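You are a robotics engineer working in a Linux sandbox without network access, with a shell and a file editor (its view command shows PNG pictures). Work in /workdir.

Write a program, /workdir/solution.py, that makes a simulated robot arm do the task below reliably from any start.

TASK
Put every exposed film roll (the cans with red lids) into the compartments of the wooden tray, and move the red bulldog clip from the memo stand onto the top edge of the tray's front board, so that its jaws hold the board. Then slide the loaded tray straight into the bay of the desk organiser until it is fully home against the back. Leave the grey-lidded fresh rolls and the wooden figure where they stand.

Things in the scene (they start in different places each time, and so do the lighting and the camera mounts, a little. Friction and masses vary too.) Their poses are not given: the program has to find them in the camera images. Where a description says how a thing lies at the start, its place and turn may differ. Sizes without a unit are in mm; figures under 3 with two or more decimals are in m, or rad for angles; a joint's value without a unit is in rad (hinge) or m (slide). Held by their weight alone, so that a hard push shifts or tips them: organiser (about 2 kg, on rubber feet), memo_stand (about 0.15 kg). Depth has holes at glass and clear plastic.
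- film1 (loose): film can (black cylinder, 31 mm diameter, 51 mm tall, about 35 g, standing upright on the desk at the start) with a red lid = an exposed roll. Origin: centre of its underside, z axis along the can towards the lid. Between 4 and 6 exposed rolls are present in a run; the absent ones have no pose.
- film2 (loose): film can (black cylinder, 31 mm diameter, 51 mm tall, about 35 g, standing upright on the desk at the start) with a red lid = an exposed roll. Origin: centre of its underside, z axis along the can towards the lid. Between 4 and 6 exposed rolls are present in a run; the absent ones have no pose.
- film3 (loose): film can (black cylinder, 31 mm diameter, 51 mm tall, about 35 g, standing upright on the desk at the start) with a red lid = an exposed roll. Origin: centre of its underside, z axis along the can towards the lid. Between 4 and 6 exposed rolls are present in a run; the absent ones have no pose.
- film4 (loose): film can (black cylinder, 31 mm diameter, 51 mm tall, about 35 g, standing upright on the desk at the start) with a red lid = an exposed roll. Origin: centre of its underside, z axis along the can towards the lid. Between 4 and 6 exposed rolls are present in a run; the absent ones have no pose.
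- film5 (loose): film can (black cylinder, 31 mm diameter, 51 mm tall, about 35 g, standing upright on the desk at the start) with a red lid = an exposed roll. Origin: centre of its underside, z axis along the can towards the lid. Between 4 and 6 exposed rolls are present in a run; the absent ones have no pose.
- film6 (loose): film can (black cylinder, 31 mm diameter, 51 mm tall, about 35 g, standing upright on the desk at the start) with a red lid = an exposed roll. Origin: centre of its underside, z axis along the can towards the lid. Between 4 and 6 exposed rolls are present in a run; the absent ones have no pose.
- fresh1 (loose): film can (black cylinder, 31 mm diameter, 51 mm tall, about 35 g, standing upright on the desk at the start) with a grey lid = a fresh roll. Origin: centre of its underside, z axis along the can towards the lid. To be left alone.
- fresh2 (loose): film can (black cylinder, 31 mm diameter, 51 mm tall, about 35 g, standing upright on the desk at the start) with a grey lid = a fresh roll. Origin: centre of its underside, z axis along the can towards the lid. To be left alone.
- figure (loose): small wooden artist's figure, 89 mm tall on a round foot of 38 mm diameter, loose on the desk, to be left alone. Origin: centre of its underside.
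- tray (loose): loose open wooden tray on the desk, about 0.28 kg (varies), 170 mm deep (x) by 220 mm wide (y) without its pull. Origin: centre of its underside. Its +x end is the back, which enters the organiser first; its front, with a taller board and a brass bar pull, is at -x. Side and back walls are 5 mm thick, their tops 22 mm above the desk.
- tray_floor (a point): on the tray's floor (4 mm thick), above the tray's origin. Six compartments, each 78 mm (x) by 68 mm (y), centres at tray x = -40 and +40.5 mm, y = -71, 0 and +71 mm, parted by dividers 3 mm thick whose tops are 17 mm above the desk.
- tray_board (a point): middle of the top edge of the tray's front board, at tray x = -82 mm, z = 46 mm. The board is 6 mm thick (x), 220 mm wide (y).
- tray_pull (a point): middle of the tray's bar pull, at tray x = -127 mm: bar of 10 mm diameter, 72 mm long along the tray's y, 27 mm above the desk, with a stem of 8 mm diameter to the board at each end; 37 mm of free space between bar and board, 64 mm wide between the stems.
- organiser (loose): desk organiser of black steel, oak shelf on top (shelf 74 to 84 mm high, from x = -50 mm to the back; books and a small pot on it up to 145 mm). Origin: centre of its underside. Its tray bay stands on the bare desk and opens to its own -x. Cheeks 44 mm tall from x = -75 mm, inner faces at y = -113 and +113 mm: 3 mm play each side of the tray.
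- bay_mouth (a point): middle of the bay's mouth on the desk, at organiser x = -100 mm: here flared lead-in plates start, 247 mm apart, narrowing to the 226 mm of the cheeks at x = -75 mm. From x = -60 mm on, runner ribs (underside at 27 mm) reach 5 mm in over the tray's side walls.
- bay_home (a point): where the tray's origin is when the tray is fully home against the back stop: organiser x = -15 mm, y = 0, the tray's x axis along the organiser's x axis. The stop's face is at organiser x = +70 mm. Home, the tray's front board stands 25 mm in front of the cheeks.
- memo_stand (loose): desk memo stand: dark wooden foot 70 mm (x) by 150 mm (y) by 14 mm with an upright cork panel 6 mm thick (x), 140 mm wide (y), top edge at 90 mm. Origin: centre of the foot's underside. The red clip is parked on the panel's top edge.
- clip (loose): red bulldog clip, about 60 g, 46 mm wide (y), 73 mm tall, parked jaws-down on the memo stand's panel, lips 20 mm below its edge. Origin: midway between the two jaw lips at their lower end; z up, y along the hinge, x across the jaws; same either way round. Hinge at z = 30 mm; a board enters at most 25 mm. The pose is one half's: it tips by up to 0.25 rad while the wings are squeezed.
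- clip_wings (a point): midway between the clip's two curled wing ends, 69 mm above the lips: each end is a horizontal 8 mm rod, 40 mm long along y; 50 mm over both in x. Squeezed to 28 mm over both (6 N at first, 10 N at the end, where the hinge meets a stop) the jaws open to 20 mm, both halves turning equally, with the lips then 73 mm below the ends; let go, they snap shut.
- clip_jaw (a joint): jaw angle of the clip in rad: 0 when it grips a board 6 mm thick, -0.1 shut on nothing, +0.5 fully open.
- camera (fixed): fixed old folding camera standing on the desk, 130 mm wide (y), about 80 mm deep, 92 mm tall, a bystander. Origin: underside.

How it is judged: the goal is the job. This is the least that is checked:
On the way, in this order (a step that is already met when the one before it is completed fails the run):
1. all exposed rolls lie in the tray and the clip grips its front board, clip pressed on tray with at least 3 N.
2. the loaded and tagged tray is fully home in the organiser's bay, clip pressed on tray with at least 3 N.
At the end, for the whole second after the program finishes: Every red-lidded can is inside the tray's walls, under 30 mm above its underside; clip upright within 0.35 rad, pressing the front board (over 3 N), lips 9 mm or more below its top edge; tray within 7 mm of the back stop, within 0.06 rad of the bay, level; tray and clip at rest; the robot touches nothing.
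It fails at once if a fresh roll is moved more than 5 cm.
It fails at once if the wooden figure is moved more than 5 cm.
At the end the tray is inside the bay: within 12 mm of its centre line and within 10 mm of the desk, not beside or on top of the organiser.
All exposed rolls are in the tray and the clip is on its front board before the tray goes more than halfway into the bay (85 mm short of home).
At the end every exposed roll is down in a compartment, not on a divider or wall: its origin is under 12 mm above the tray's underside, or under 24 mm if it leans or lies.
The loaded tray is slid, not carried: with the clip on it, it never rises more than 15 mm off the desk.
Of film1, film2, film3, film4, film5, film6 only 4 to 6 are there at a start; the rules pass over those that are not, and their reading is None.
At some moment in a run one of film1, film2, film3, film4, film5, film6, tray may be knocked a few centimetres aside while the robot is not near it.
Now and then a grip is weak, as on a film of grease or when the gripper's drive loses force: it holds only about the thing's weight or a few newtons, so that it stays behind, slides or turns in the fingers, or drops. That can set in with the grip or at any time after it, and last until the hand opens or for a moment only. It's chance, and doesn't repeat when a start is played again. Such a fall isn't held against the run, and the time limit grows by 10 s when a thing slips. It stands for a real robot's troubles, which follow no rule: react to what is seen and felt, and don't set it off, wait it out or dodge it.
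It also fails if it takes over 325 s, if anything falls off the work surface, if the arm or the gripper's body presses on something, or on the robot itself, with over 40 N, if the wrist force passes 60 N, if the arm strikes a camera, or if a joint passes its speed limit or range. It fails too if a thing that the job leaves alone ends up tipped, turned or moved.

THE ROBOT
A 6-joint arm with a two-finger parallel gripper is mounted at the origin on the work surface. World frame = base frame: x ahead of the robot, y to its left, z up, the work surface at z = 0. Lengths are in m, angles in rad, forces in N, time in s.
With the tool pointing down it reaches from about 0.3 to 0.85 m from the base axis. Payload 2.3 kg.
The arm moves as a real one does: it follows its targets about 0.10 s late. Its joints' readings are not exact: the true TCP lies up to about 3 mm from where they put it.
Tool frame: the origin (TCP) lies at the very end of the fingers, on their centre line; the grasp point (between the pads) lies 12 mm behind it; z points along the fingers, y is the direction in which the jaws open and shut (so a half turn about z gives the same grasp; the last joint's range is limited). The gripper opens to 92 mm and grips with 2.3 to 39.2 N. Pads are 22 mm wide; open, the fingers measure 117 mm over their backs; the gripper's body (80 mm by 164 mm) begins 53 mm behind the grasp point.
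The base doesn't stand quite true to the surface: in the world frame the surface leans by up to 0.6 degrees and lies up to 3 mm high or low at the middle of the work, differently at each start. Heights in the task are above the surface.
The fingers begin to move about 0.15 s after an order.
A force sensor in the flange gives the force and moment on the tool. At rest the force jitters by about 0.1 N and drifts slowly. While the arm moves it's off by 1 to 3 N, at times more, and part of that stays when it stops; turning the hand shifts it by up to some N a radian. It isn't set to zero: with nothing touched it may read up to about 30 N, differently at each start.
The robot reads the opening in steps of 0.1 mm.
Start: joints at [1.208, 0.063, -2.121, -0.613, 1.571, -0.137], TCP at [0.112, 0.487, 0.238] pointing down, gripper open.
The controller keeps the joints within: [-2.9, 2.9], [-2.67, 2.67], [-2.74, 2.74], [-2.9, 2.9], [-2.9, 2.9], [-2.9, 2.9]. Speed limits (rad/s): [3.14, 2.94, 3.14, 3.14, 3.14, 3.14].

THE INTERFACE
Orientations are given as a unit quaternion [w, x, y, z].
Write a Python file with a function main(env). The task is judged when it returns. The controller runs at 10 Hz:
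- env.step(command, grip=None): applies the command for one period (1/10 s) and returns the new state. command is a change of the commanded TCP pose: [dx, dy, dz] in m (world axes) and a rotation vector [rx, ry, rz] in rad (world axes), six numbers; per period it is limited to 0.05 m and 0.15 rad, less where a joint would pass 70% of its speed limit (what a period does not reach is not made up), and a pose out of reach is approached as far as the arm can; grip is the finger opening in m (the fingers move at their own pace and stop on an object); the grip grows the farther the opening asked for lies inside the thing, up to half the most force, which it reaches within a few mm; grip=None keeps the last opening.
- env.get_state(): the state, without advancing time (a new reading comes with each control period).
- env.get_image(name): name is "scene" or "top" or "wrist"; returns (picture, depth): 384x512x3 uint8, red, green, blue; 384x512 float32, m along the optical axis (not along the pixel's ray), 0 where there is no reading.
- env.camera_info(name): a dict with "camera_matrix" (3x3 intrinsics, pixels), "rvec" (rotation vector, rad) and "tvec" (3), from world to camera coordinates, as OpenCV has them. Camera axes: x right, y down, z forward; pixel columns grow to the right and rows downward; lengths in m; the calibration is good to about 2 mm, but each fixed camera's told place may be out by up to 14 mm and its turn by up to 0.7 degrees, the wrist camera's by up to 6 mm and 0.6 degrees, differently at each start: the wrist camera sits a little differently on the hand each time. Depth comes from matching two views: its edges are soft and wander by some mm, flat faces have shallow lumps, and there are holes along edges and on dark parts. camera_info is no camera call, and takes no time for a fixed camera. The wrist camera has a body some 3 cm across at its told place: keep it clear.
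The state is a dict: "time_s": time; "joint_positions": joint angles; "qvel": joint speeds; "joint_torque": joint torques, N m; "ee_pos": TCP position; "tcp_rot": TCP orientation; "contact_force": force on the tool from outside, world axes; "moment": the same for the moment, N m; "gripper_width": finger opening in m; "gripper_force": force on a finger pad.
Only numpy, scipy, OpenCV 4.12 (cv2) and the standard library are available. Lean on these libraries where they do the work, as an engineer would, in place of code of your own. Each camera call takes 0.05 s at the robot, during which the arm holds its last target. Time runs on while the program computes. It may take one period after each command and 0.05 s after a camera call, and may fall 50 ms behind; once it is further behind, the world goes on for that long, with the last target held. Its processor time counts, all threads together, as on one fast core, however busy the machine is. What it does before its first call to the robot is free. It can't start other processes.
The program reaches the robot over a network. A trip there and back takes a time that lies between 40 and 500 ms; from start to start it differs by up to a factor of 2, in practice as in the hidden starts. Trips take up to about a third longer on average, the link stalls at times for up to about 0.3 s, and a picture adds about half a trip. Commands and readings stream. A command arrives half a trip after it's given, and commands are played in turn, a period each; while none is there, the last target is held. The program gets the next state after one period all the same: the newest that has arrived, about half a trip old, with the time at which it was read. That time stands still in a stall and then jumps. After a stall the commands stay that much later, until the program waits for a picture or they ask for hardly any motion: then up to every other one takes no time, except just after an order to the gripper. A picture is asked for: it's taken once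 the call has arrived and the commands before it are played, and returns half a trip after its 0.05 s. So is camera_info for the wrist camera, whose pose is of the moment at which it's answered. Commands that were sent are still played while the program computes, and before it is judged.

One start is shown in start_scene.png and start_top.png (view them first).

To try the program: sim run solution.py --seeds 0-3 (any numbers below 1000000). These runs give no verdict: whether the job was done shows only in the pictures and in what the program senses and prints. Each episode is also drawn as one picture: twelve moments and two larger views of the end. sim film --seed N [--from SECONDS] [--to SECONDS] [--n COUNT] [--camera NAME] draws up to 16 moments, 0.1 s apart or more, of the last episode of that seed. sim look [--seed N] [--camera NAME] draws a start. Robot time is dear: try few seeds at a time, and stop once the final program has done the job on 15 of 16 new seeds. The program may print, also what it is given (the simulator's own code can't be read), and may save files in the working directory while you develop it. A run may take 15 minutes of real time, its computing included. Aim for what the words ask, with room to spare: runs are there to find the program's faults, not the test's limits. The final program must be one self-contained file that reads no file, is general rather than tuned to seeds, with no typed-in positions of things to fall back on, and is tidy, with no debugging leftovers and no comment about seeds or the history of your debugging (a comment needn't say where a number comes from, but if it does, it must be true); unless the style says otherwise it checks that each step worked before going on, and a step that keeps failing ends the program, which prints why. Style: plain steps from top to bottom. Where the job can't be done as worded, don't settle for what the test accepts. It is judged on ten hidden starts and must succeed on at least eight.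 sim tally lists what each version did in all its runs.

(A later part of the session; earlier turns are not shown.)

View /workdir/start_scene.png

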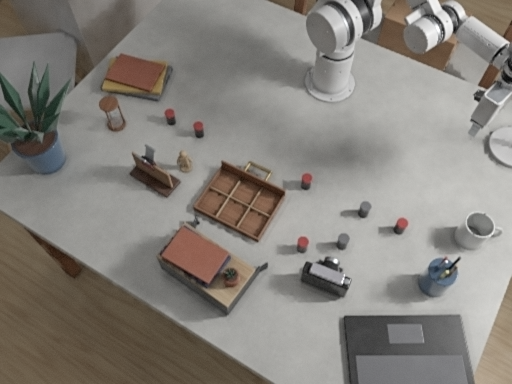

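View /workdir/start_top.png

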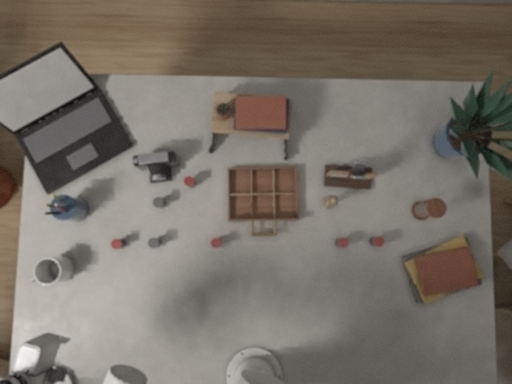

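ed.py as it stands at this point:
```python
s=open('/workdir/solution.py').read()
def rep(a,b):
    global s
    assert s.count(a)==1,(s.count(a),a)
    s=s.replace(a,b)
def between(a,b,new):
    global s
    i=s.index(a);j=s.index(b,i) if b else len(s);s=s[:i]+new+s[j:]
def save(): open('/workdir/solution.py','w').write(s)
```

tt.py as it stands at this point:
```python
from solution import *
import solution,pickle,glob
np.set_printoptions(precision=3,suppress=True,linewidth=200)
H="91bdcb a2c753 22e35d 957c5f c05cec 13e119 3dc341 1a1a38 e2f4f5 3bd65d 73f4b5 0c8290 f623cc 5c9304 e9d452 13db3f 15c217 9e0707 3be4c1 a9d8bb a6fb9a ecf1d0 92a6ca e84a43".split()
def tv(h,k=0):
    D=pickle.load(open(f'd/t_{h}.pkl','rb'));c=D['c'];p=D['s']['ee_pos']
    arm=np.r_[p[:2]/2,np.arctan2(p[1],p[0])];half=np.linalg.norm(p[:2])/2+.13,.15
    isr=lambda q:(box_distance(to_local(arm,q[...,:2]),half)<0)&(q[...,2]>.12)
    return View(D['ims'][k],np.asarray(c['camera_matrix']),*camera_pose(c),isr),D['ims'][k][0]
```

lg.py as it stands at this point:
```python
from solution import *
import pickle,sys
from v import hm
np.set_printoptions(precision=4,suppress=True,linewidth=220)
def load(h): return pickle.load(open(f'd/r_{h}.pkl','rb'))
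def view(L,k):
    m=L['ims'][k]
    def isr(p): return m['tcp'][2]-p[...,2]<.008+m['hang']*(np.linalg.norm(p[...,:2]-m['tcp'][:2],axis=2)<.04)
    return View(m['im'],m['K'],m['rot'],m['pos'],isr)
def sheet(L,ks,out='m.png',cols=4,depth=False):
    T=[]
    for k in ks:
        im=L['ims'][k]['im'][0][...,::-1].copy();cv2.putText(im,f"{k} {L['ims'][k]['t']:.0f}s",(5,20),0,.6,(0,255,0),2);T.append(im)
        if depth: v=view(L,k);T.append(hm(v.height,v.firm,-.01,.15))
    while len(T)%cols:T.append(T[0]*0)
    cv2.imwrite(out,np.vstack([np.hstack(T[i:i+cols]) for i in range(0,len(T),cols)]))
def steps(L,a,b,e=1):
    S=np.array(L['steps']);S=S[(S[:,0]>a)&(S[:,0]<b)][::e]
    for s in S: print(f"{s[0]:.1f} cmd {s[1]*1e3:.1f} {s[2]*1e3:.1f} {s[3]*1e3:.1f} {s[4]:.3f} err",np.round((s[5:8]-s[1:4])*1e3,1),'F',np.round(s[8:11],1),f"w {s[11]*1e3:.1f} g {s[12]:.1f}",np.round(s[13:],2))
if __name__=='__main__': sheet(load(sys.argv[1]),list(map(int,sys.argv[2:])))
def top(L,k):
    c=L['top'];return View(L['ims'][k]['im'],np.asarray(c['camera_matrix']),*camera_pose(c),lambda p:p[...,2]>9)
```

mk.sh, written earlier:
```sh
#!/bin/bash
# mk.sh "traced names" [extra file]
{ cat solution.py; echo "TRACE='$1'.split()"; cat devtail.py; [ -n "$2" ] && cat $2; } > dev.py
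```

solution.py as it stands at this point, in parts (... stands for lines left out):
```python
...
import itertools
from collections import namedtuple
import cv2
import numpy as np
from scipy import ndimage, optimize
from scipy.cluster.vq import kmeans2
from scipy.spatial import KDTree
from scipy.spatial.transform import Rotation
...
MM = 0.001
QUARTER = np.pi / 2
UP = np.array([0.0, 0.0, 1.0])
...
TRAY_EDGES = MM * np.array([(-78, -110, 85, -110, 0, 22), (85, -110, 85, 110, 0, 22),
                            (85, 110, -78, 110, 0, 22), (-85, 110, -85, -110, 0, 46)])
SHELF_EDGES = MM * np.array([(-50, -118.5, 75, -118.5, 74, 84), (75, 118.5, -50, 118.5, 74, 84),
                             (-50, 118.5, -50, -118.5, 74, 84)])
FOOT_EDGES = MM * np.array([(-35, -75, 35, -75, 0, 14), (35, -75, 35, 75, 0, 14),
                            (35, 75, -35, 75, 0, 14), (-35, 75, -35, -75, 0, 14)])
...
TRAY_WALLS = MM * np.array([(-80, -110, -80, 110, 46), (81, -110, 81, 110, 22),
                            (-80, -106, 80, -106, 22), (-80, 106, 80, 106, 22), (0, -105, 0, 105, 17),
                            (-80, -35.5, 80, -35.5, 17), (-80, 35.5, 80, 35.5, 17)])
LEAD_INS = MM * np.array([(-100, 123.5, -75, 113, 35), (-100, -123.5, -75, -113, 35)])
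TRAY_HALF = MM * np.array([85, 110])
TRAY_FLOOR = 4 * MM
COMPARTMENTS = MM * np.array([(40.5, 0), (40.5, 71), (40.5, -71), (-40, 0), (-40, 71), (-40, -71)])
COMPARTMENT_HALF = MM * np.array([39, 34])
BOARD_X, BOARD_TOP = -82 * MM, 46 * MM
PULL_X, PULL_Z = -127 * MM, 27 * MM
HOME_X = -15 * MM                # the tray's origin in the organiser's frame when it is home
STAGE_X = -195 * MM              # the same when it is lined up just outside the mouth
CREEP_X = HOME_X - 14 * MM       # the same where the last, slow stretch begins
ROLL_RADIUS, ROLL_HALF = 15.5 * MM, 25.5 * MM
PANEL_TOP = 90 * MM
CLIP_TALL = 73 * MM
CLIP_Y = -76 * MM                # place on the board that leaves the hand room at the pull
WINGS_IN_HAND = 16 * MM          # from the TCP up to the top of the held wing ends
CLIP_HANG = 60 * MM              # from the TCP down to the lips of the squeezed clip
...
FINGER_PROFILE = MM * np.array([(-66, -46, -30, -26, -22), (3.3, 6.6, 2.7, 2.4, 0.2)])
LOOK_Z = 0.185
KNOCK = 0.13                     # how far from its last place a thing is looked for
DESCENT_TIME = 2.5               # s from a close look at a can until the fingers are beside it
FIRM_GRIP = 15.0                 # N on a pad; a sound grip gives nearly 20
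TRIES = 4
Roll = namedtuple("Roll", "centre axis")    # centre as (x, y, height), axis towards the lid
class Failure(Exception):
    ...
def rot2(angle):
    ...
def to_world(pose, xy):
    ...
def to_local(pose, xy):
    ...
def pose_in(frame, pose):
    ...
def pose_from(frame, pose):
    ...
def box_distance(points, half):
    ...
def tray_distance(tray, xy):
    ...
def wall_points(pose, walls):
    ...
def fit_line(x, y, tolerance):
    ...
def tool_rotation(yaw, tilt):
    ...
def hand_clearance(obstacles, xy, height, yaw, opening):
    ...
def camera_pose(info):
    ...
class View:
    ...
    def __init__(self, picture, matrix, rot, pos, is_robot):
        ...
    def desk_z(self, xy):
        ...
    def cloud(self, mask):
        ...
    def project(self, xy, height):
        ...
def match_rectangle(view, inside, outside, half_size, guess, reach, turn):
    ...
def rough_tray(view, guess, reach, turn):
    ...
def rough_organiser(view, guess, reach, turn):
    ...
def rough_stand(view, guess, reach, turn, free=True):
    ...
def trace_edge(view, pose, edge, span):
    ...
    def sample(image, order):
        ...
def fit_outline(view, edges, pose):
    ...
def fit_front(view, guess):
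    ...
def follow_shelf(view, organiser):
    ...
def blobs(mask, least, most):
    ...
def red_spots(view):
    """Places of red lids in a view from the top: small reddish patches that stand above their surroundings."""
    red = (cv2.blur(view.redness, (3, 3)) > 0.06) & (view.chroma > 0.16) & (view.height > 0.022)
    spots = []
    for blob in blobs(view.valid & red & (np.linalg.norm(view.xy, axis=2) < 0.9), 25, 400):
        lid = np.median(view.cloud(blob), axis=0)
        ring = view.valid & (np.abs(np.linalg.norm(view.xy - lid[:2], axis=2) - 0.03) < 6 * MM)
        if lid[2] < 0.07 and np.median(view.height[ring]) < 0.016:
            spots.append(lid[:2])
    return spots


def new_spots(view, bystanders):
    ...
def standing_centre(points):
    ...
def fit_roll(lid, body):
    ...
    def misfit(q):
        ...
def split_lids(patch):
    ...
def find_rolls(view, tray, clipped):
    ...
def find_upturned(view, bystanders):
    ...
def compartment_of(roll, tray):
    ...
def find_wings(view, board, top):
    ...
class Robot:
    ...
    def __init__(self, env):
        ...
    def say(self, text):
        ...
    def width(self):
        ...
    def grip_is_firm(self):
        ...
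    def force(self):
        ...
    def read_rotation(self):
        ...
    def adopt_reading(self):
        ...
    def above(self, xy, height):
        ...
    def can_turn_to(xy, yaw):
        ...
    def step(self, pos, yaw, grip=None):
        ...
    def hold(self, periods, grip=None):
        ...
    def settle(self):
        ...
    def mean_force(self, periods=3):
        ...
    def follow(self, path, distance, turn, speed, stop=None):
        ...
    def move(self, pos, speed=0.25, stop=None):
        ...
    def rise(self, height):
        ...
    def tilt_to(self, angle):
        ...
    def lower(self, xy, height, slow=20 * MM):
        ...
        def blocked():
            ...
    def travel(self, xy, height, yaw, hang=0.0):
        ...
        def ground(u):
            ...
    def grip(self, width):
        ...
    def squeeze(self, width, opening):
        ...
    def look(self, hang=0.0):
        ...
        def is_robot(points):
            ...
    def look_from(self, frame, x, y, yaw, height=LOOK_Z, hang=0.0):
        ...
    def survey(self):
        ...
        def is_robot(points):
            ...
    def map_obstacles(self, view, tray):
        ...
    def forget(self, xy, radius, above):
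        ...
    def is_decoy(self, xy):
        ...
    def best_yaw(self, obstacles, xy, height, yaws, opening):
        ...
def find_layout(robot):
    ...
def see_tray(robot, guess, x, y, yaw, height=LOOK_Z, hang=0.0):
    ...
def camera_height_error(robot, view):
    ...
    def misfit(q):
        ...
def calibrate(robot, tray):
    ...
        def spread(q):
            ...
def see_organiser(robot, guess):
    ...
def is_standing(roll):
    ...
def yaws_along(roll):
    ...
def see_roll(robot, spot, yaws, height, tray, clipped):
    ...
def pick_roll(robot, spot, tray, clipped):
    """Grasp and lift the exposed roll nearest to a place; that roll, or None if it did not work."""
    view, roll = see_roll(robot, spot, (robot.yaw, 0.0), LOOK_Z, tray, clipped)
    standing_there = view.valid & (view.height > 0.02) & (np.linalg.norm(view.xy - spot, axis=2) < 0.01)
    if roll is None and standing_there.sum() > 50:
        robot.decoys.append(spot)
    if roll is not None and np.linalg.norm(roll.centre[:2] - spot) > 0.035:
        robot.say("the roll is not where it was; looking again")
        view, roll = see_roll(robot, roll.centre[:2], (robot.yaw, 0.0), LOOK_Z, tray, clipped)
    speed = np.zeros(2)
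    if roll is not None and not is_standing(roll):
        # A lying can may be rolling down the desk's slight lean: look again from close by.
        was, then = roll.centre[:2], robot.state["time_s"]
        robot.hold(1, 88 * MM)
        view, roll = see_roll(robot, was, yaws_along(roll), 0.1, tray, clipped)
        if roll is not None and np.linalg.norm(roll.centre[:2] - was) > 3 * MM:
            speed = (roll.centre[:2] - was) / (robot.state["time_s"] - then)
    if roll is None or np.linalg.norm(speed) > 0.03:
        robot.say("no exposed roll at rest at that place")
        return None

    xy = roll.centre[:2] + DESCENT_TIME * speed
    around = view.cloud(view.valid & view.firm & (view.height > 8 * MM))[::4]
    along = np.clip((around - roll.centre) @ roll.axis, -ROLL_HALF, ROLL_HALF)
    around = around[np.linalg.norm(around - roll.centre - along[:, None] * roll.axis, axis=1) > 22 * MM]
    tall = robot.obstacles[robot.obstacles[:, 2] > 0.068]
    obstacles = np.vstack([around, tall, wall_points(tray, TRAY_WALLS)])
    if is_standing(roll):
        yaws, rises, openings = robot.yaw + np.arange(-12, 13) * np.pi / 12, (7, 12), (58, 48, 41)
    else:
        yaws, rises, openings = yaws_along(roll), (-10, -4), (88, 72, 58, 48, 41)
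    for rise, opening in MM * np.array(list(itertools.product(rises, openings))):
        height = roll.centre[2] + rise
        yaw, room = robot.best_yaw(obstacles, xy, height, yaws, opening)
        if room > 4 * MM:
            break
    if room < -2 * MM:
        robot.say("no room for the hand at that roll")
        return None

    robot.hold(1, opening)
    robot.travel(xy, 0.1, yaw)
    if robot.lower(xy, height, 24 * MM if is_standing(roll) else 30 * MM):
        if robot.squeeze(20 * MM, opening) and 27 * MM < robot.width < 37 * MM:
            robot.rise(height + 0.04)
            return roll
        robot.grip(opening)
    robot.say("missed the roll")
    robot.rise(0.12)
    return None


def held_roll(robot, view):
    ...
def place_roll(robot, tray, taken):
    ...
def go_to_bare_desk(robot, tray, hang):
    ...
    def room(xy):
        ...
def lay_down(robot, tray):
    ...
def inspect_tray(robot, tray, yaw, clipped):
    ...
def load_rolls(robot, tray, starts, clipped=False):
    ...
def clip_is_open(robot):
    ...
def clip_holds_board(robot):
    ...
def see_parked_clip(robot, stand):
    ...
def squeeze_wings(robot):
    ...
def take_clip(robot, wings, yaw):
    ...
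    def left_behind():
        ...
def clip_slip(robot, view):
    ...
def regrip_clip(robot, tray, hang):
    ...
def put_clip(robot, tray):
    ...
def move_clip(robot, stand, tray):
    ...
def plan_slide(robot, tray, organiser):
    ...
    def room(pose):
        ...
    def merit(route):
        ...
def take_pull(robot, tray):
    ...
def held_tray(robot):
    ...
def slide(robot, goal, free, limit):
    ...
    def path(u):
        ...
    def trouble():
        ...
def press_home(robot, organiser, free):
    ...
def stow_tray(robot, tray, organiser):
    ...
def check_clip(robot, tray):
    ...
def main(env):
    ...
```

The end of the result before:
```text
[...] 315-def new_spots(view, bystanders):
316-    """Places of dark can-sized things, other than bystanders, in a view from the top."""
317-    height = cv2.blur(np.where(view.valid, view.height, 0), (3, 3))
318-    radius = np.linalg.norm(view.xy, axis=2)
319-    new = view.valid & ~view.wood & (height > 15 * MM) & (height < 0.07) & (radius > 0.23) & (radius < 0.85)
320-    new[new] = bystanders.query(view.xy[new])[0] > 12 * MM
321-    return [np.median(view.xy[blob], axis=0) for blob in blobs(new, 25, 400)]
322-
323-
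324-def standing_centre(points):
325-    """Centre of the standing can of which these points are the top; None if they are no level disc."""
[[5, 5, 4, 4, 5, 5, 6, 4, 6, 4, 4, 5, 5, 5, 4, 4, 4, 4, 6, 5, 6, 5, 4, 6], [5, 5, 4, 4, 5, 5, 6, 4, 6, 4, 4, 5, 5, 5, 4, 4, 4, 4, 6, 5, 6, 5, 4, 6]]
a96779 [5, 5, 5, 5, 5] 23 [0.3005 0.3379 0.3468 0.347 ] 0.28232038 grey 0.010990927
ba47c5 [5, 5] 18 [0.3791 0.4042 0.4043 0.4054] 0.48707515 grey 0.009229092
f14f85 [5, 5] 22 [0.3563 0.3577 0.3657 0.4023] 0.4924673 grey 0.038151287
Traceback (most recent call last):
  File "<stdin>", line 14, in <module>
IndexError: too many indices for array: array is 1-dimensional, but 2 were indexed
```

```bash
cd /workdir && python3 - <<'E'
from ed import *
rep('''    standing_there = view.valid & (view.height > 0.02) & (np.linalg.norm(view.xy - spot, axis=2) < 0.01)
    if roll is None and standing_there.sum() > 50:
''','''    there = view.valid & (view.height > 0.02) & (np.linalg.norm(view.xy - spot, axis=2) < 0.015)
    if roll is None and there.sum() > 100 and view.red[there].mean() < 0.1:
''')
rep('''"""Places of red lids in a view from the top: small reddish patches that stand above their surroundings."""''','''"""Places of red lids in a view from the top: small reddish patches above low surroundings."""''')
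save()
E
python3 - <<'E'
from tt import *
T=[]
for h in H:
    v,im=tv(h);im=np.clip(im[...,::-1]*1.4,0,255).astype(np.uint8).copy()
    a=np.array([.55,0,0]);tray=rough_tray(v,a,.35,1.2);org=rough_organiser(v,a,.4,1.2)
    free=(tray_distance(tray,v.xy)>.01)&(box_distance(to_local(org,v.xy),[.1,.14])>0)
    st=rough_stand(v,a,.5,QUARTER,free)
    for p,E_,z in((tray,TRAY_EDGES,.02),(org,SHELF_EDGES,.084),(st,FOOT_EDGES,.014)):
        px,_=v.project(to_world(p,E_[:,:2]),z);cv2.polylines(im,[px.astype(np.int32)],False,(0,255,0),1)
    for s in red_spots(v):
        px,_=v.project(s[None],.05);cv2.circle(im,tuple(px[0].astype(int).tolist()),9,(255,255,0),1)
    T.append(im[80:320,40:490])
cv2.imwrite('m.png',np.vstack([np.hstack(T[i:i+4]) for i in range(0,24,4)]))
E
```

View /workdir/m.png

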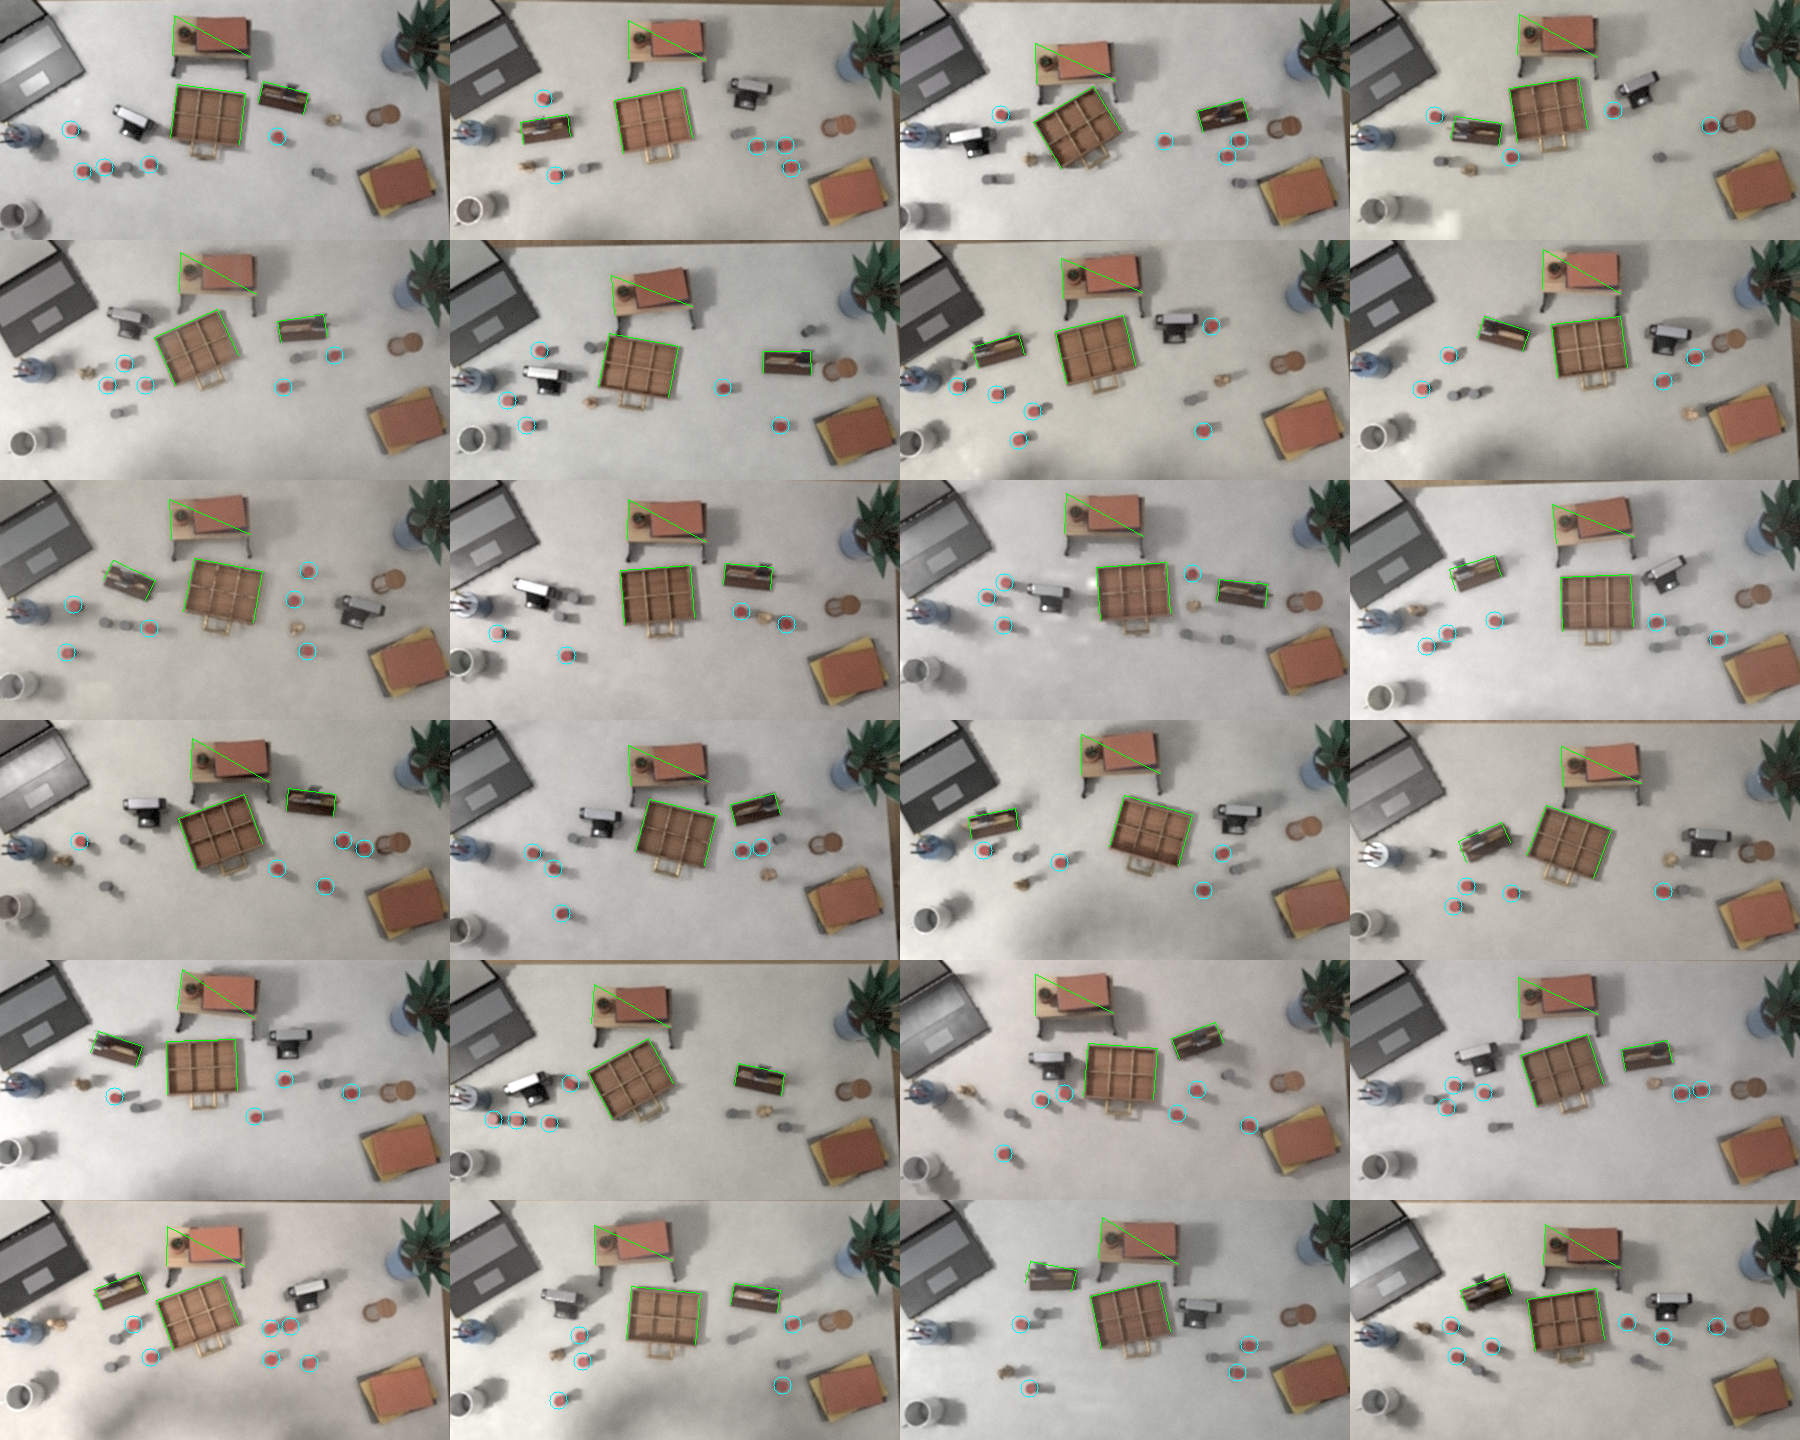

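```bash
cd /workdir && ./mk.sh "" && sim run dev.py --seeds 301,305,308,318 2>&1 || true
```

```bash
cd /workdir && ./mk.sh ""; sim run dev.py --seeds 301,305,308,318
```

```text
seed 301: ran (173.02 s, 5.63 s of it while the program computed)
  peaks (forces smoothed over 0.04 s; joint_speed as a share of its limit): {'wrist_N': 1.29, 'joint_speed': 0.5}
  printed:
       0.0 s  5 exposed rolls on the desk
      51.1 s  that roll is upside down; laying it on its side
      71.1 s  2 rolls down in the tray, 3 to fetch
      87.7 s  no exposed roll at rest at that place
      94.3 s  that roll is upside down; laying it on its side
     108.8 s  3 rolls down in the tray, 1 to fetch
     132.6 s  3 rolls down in the tray, 1 to fetch
     133.9 s  no exposed roll at rest at that place
     140.8 s  4 rolls down in the tray, 0 to fetch
     147.9 s  3 rolls down in the tray, 1 to fetch
     149.3 s  no exposed roll at rest at that place
     156.2 s  4 rolls down in the tray, 0 to fetch
     163.3 s  3 rolls down in the tray, 1 to fetch
     164.6 s  no exposed roll at rest at that place
     171.2 s  4 rolls down in the tray, 0 to fetch
     171.2 s  stopped: not all exposed rolls could be brought into compartments
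    log 13e119
seed 305: ran (138.88 s, 2.46 s of it while the program computed)
  peaks (forces smoothed over 0.04 s; joint_speed as a share of its limit): {'wrist_N': 27.79, 'joint_speed': 0.41}
  printed:
       0.0 s  4 exposed rolls on the desk
      19.4 s  the roll is not where it was; looking again
      86.8 s  4 rolls down in the tray, 0 to fetch
     103.6 s  the clip's lips are 17 mm below the board's edge
     103.6 s  tray 188.9 mm short of home, 26.8 mm aside, turned 0.118 rad
     112.8 s  tray 199.7 mm short of home, 1.3 mm aside, turned 0.008 rad
     135.8 s  tray 0.0 mm short of home, 0.2 mm aside, turned -0.001 rad
     137.5 s  done
    log 3bd65d
seed 308: ran (148.8 s, 2.8 s of it while the program computed)
  peaks (forces smoothed over 0.04 s; joint_speed as a share of its limit): {'wrist_N': 27.66, 'joint_speed': 0.43}
  printed:
       0.0 s  5 exposed rolls on the desk
      96.4 s  5 rolls down in the tray, 0 to fetch
     113.0 s  the clip's lips are 17 mm below the board's edge
     113.0 s  tray 176.3 mm short of home, 31.1 mm aside, turned 0.357 rad
     123.4 s  tray 199.4 mm short of home, 2.9 mm aside, turned 0.014 rad
     145.7 s  tray -0.3 mm short of home, -0.6 mm aside, turned -0.004 rad
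     147.4 s  done
    log f623cc
seed 318: ran (134.37 s, 2.41 s of it while the program computed)
  peaks (forces smoothed over 0.04 s; joint_speed as a share of its limit): {'wrist_N': 28.24, 'joint_speed': 0.44}
  printed:
       0.0 s  4 exposed rolls on the desk
      61.3 s  the roll is not where it was; looking again
      82.1 s  4 rolls down in the tray, 0 to fetch
      99.3 s  the clip's lips are 18 mm below the board's edge
      99.3 s  tray 185.2 mm short of home, 19.1 mm aside, turned 0.260 rad
     109.0 s  tray 199.5 mm short of home, 2.2 mm aside, turned 0.014 rad
     131.4 s  tray -0.1 mm short of home, 1.1 mm aside, turned -0.001 rad
     133.0 s  done
    log 92a6ca
seed 301 drawn, picture: /workdir/pics/film_65_301.png
seed 305 drawn, picture: /workdir/pics/film_65_305.png
seed 308 drawn, picture: /workdir/pics/film_65_308.png
seed 318 drawn, picture: /workdir/pics/film_65_318.png
4 run
```

```bash
cd /workdir && python3 - <<'E'
from lg import *
L=load('13e119')
ks=[k for k,m in enumerate(L['ims']) if 15<m['t']<141 and m['name']=='wrist']
print(ks)
for k in ks:
    v=view(L,k);tops=v.valid&v.firm&(abs(v.height-.053)<.006)
    W=[]
    for b in blobs(tops,300,4000):
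        c=standing_centre(v.cloud(b))
        if c is not None: W.append(np.r_[c[:2],np.median(v.redness[b]),np.median(v.chroma[b])].round(3).tolist())
    print(k,round(L['ims'][k]['t']),W)
sheet(L,ks[:20])
E
```

View /workdir/m.png

```text
[7, 8, 9, 10, 11, 12, 14, 15, 16, 17, 18, 20, 21, 22, 23, 25, 26, 28]
7 17 []
8 18 [[0.467, -0.177, 0.184, 0.289]]
9 25 []
10 32 [[0.442, 0.477, 0.323, 0.464], [0.592, 0.384, 0.194, 0.299]]
11 40 [[0.581, 0.073, 0.284, 0.485], [0.603, 0.231, 0.002, -0.025]]
12 47 [[0.44, 0.475, 0.307, 0.465], [0.364, 0.415, 0.158, 0.268]]
14 71 [[0.59, 0.146, 0.359, 0.502], [0.581, 0.075, 0.374, 0.531]]
15 74 [[0.441, 0.478, 0.189, 0.302]]
16 82 [[0.59, 0.147, 0.366, 0.53], [0.581, 0.075, 0.313, 0.504]]
17 88 []
18 90 [[0.351, -0.343, 0.174, 0.282]]
20 109 [[0.581, 0.073, 0.364, 0.529], [0.567, 0.004, 0.378, 0.513], [0.591, 0.146, 0.28, 0.438], [0.602, 0.231, 0.002, -0.021]]
21 111 []
22 113 []
23 120 [[0.566, 0.003, 0.31, 0.391], [0.578, 0.072, 0.365, 0.519]]
25 133 [[0.59, 0.147, 0.362, 0.51], [0.58, 0.075, 0.384, 0.539], [0.567, 0.005, 0.298, 0.463]]
26 134 [[0.59, 0.147, 0.389, 0.516], [0.58, 0.075, 0.39, 0.539], [0.566, 0.005, 0.376, 0.533]]
28 141 [[0.581, 0.073, 0.359, 0.529], [0.567, 0.003, 0.372, 0.512], [0.591, 0.145, 0.271, 0.438], [0.603, 0.231, -0.004, -0.021]]
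```

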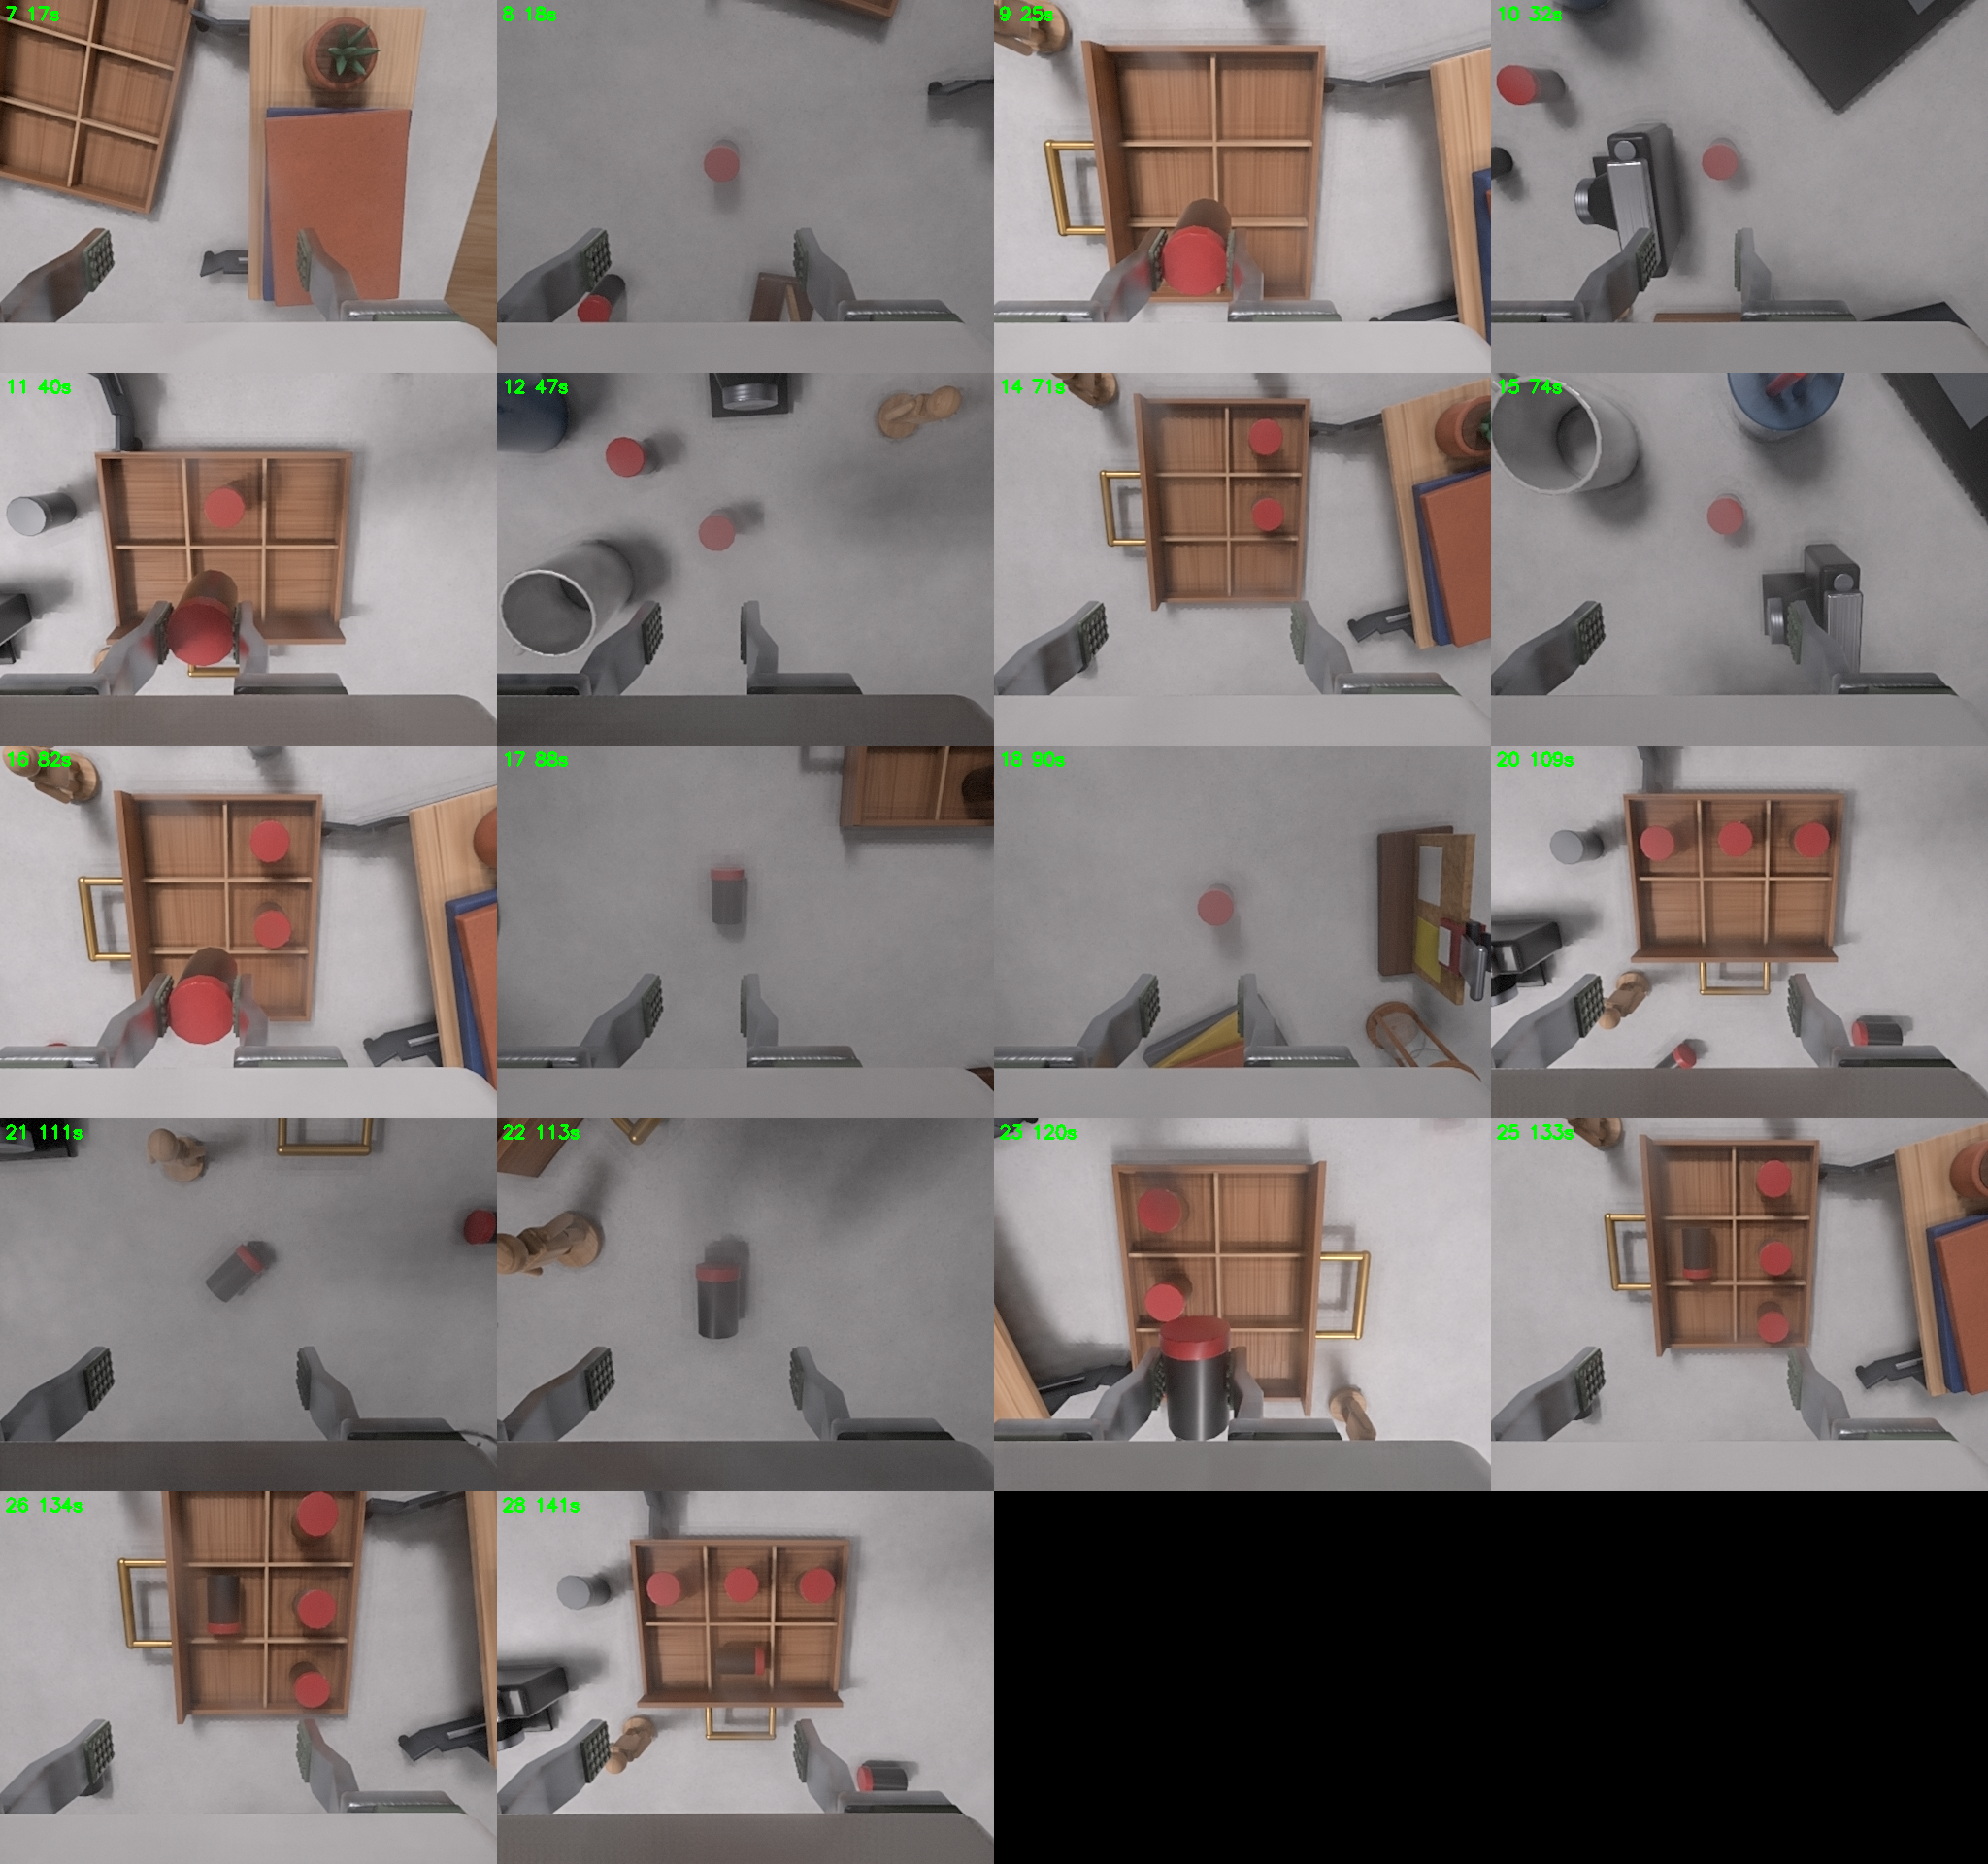

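```bash
cd /workdir && python3 - <<'E'
from lg import *
def hue(v):
    # recover r,g,b from chroma, warmth, redness
    s=v.chroma/np.where(abs(v.warmth)<1e-6,1e-6,v.warmth);r=(s+v.chroma)/2
    q=(v.redness+v.warmth)/2;g=r*(1-q)/(1+q)
    return (r-g)/np.maximum(v.chroma,1e-3)
T=[]
for h,ks in (('13e119',[7,12,17,18,21,25]),('3bd65d',[7,8,9,12,14,16]),('f623cc',[8,10,12,19,20,21])):
    L=load(h)
    for k in ks:
        if 'rot' not in L['ims'][k]: k+=1
        v=view(L,k);hh=hue(v)
        m=cv2.applyColorMap(np.clip((hh-.3)/.9*255,0,255).astype(np.uint8),cv2.COLORMAP_TURBO);m[v.chroma<.06]=0
        T.append(np.hstack([L['ims'][k]['im'][0][...,::-1],m])[:340])
cv2.imwrite('m.png',cv2.resize(np.vstack([np.hstack(T[i:i+3]) for i in range(0,18,3)]),None,fx=.64,fy=.64,interpolation=cv2.INTER_AREA))
E
```

View /workdir/m.png

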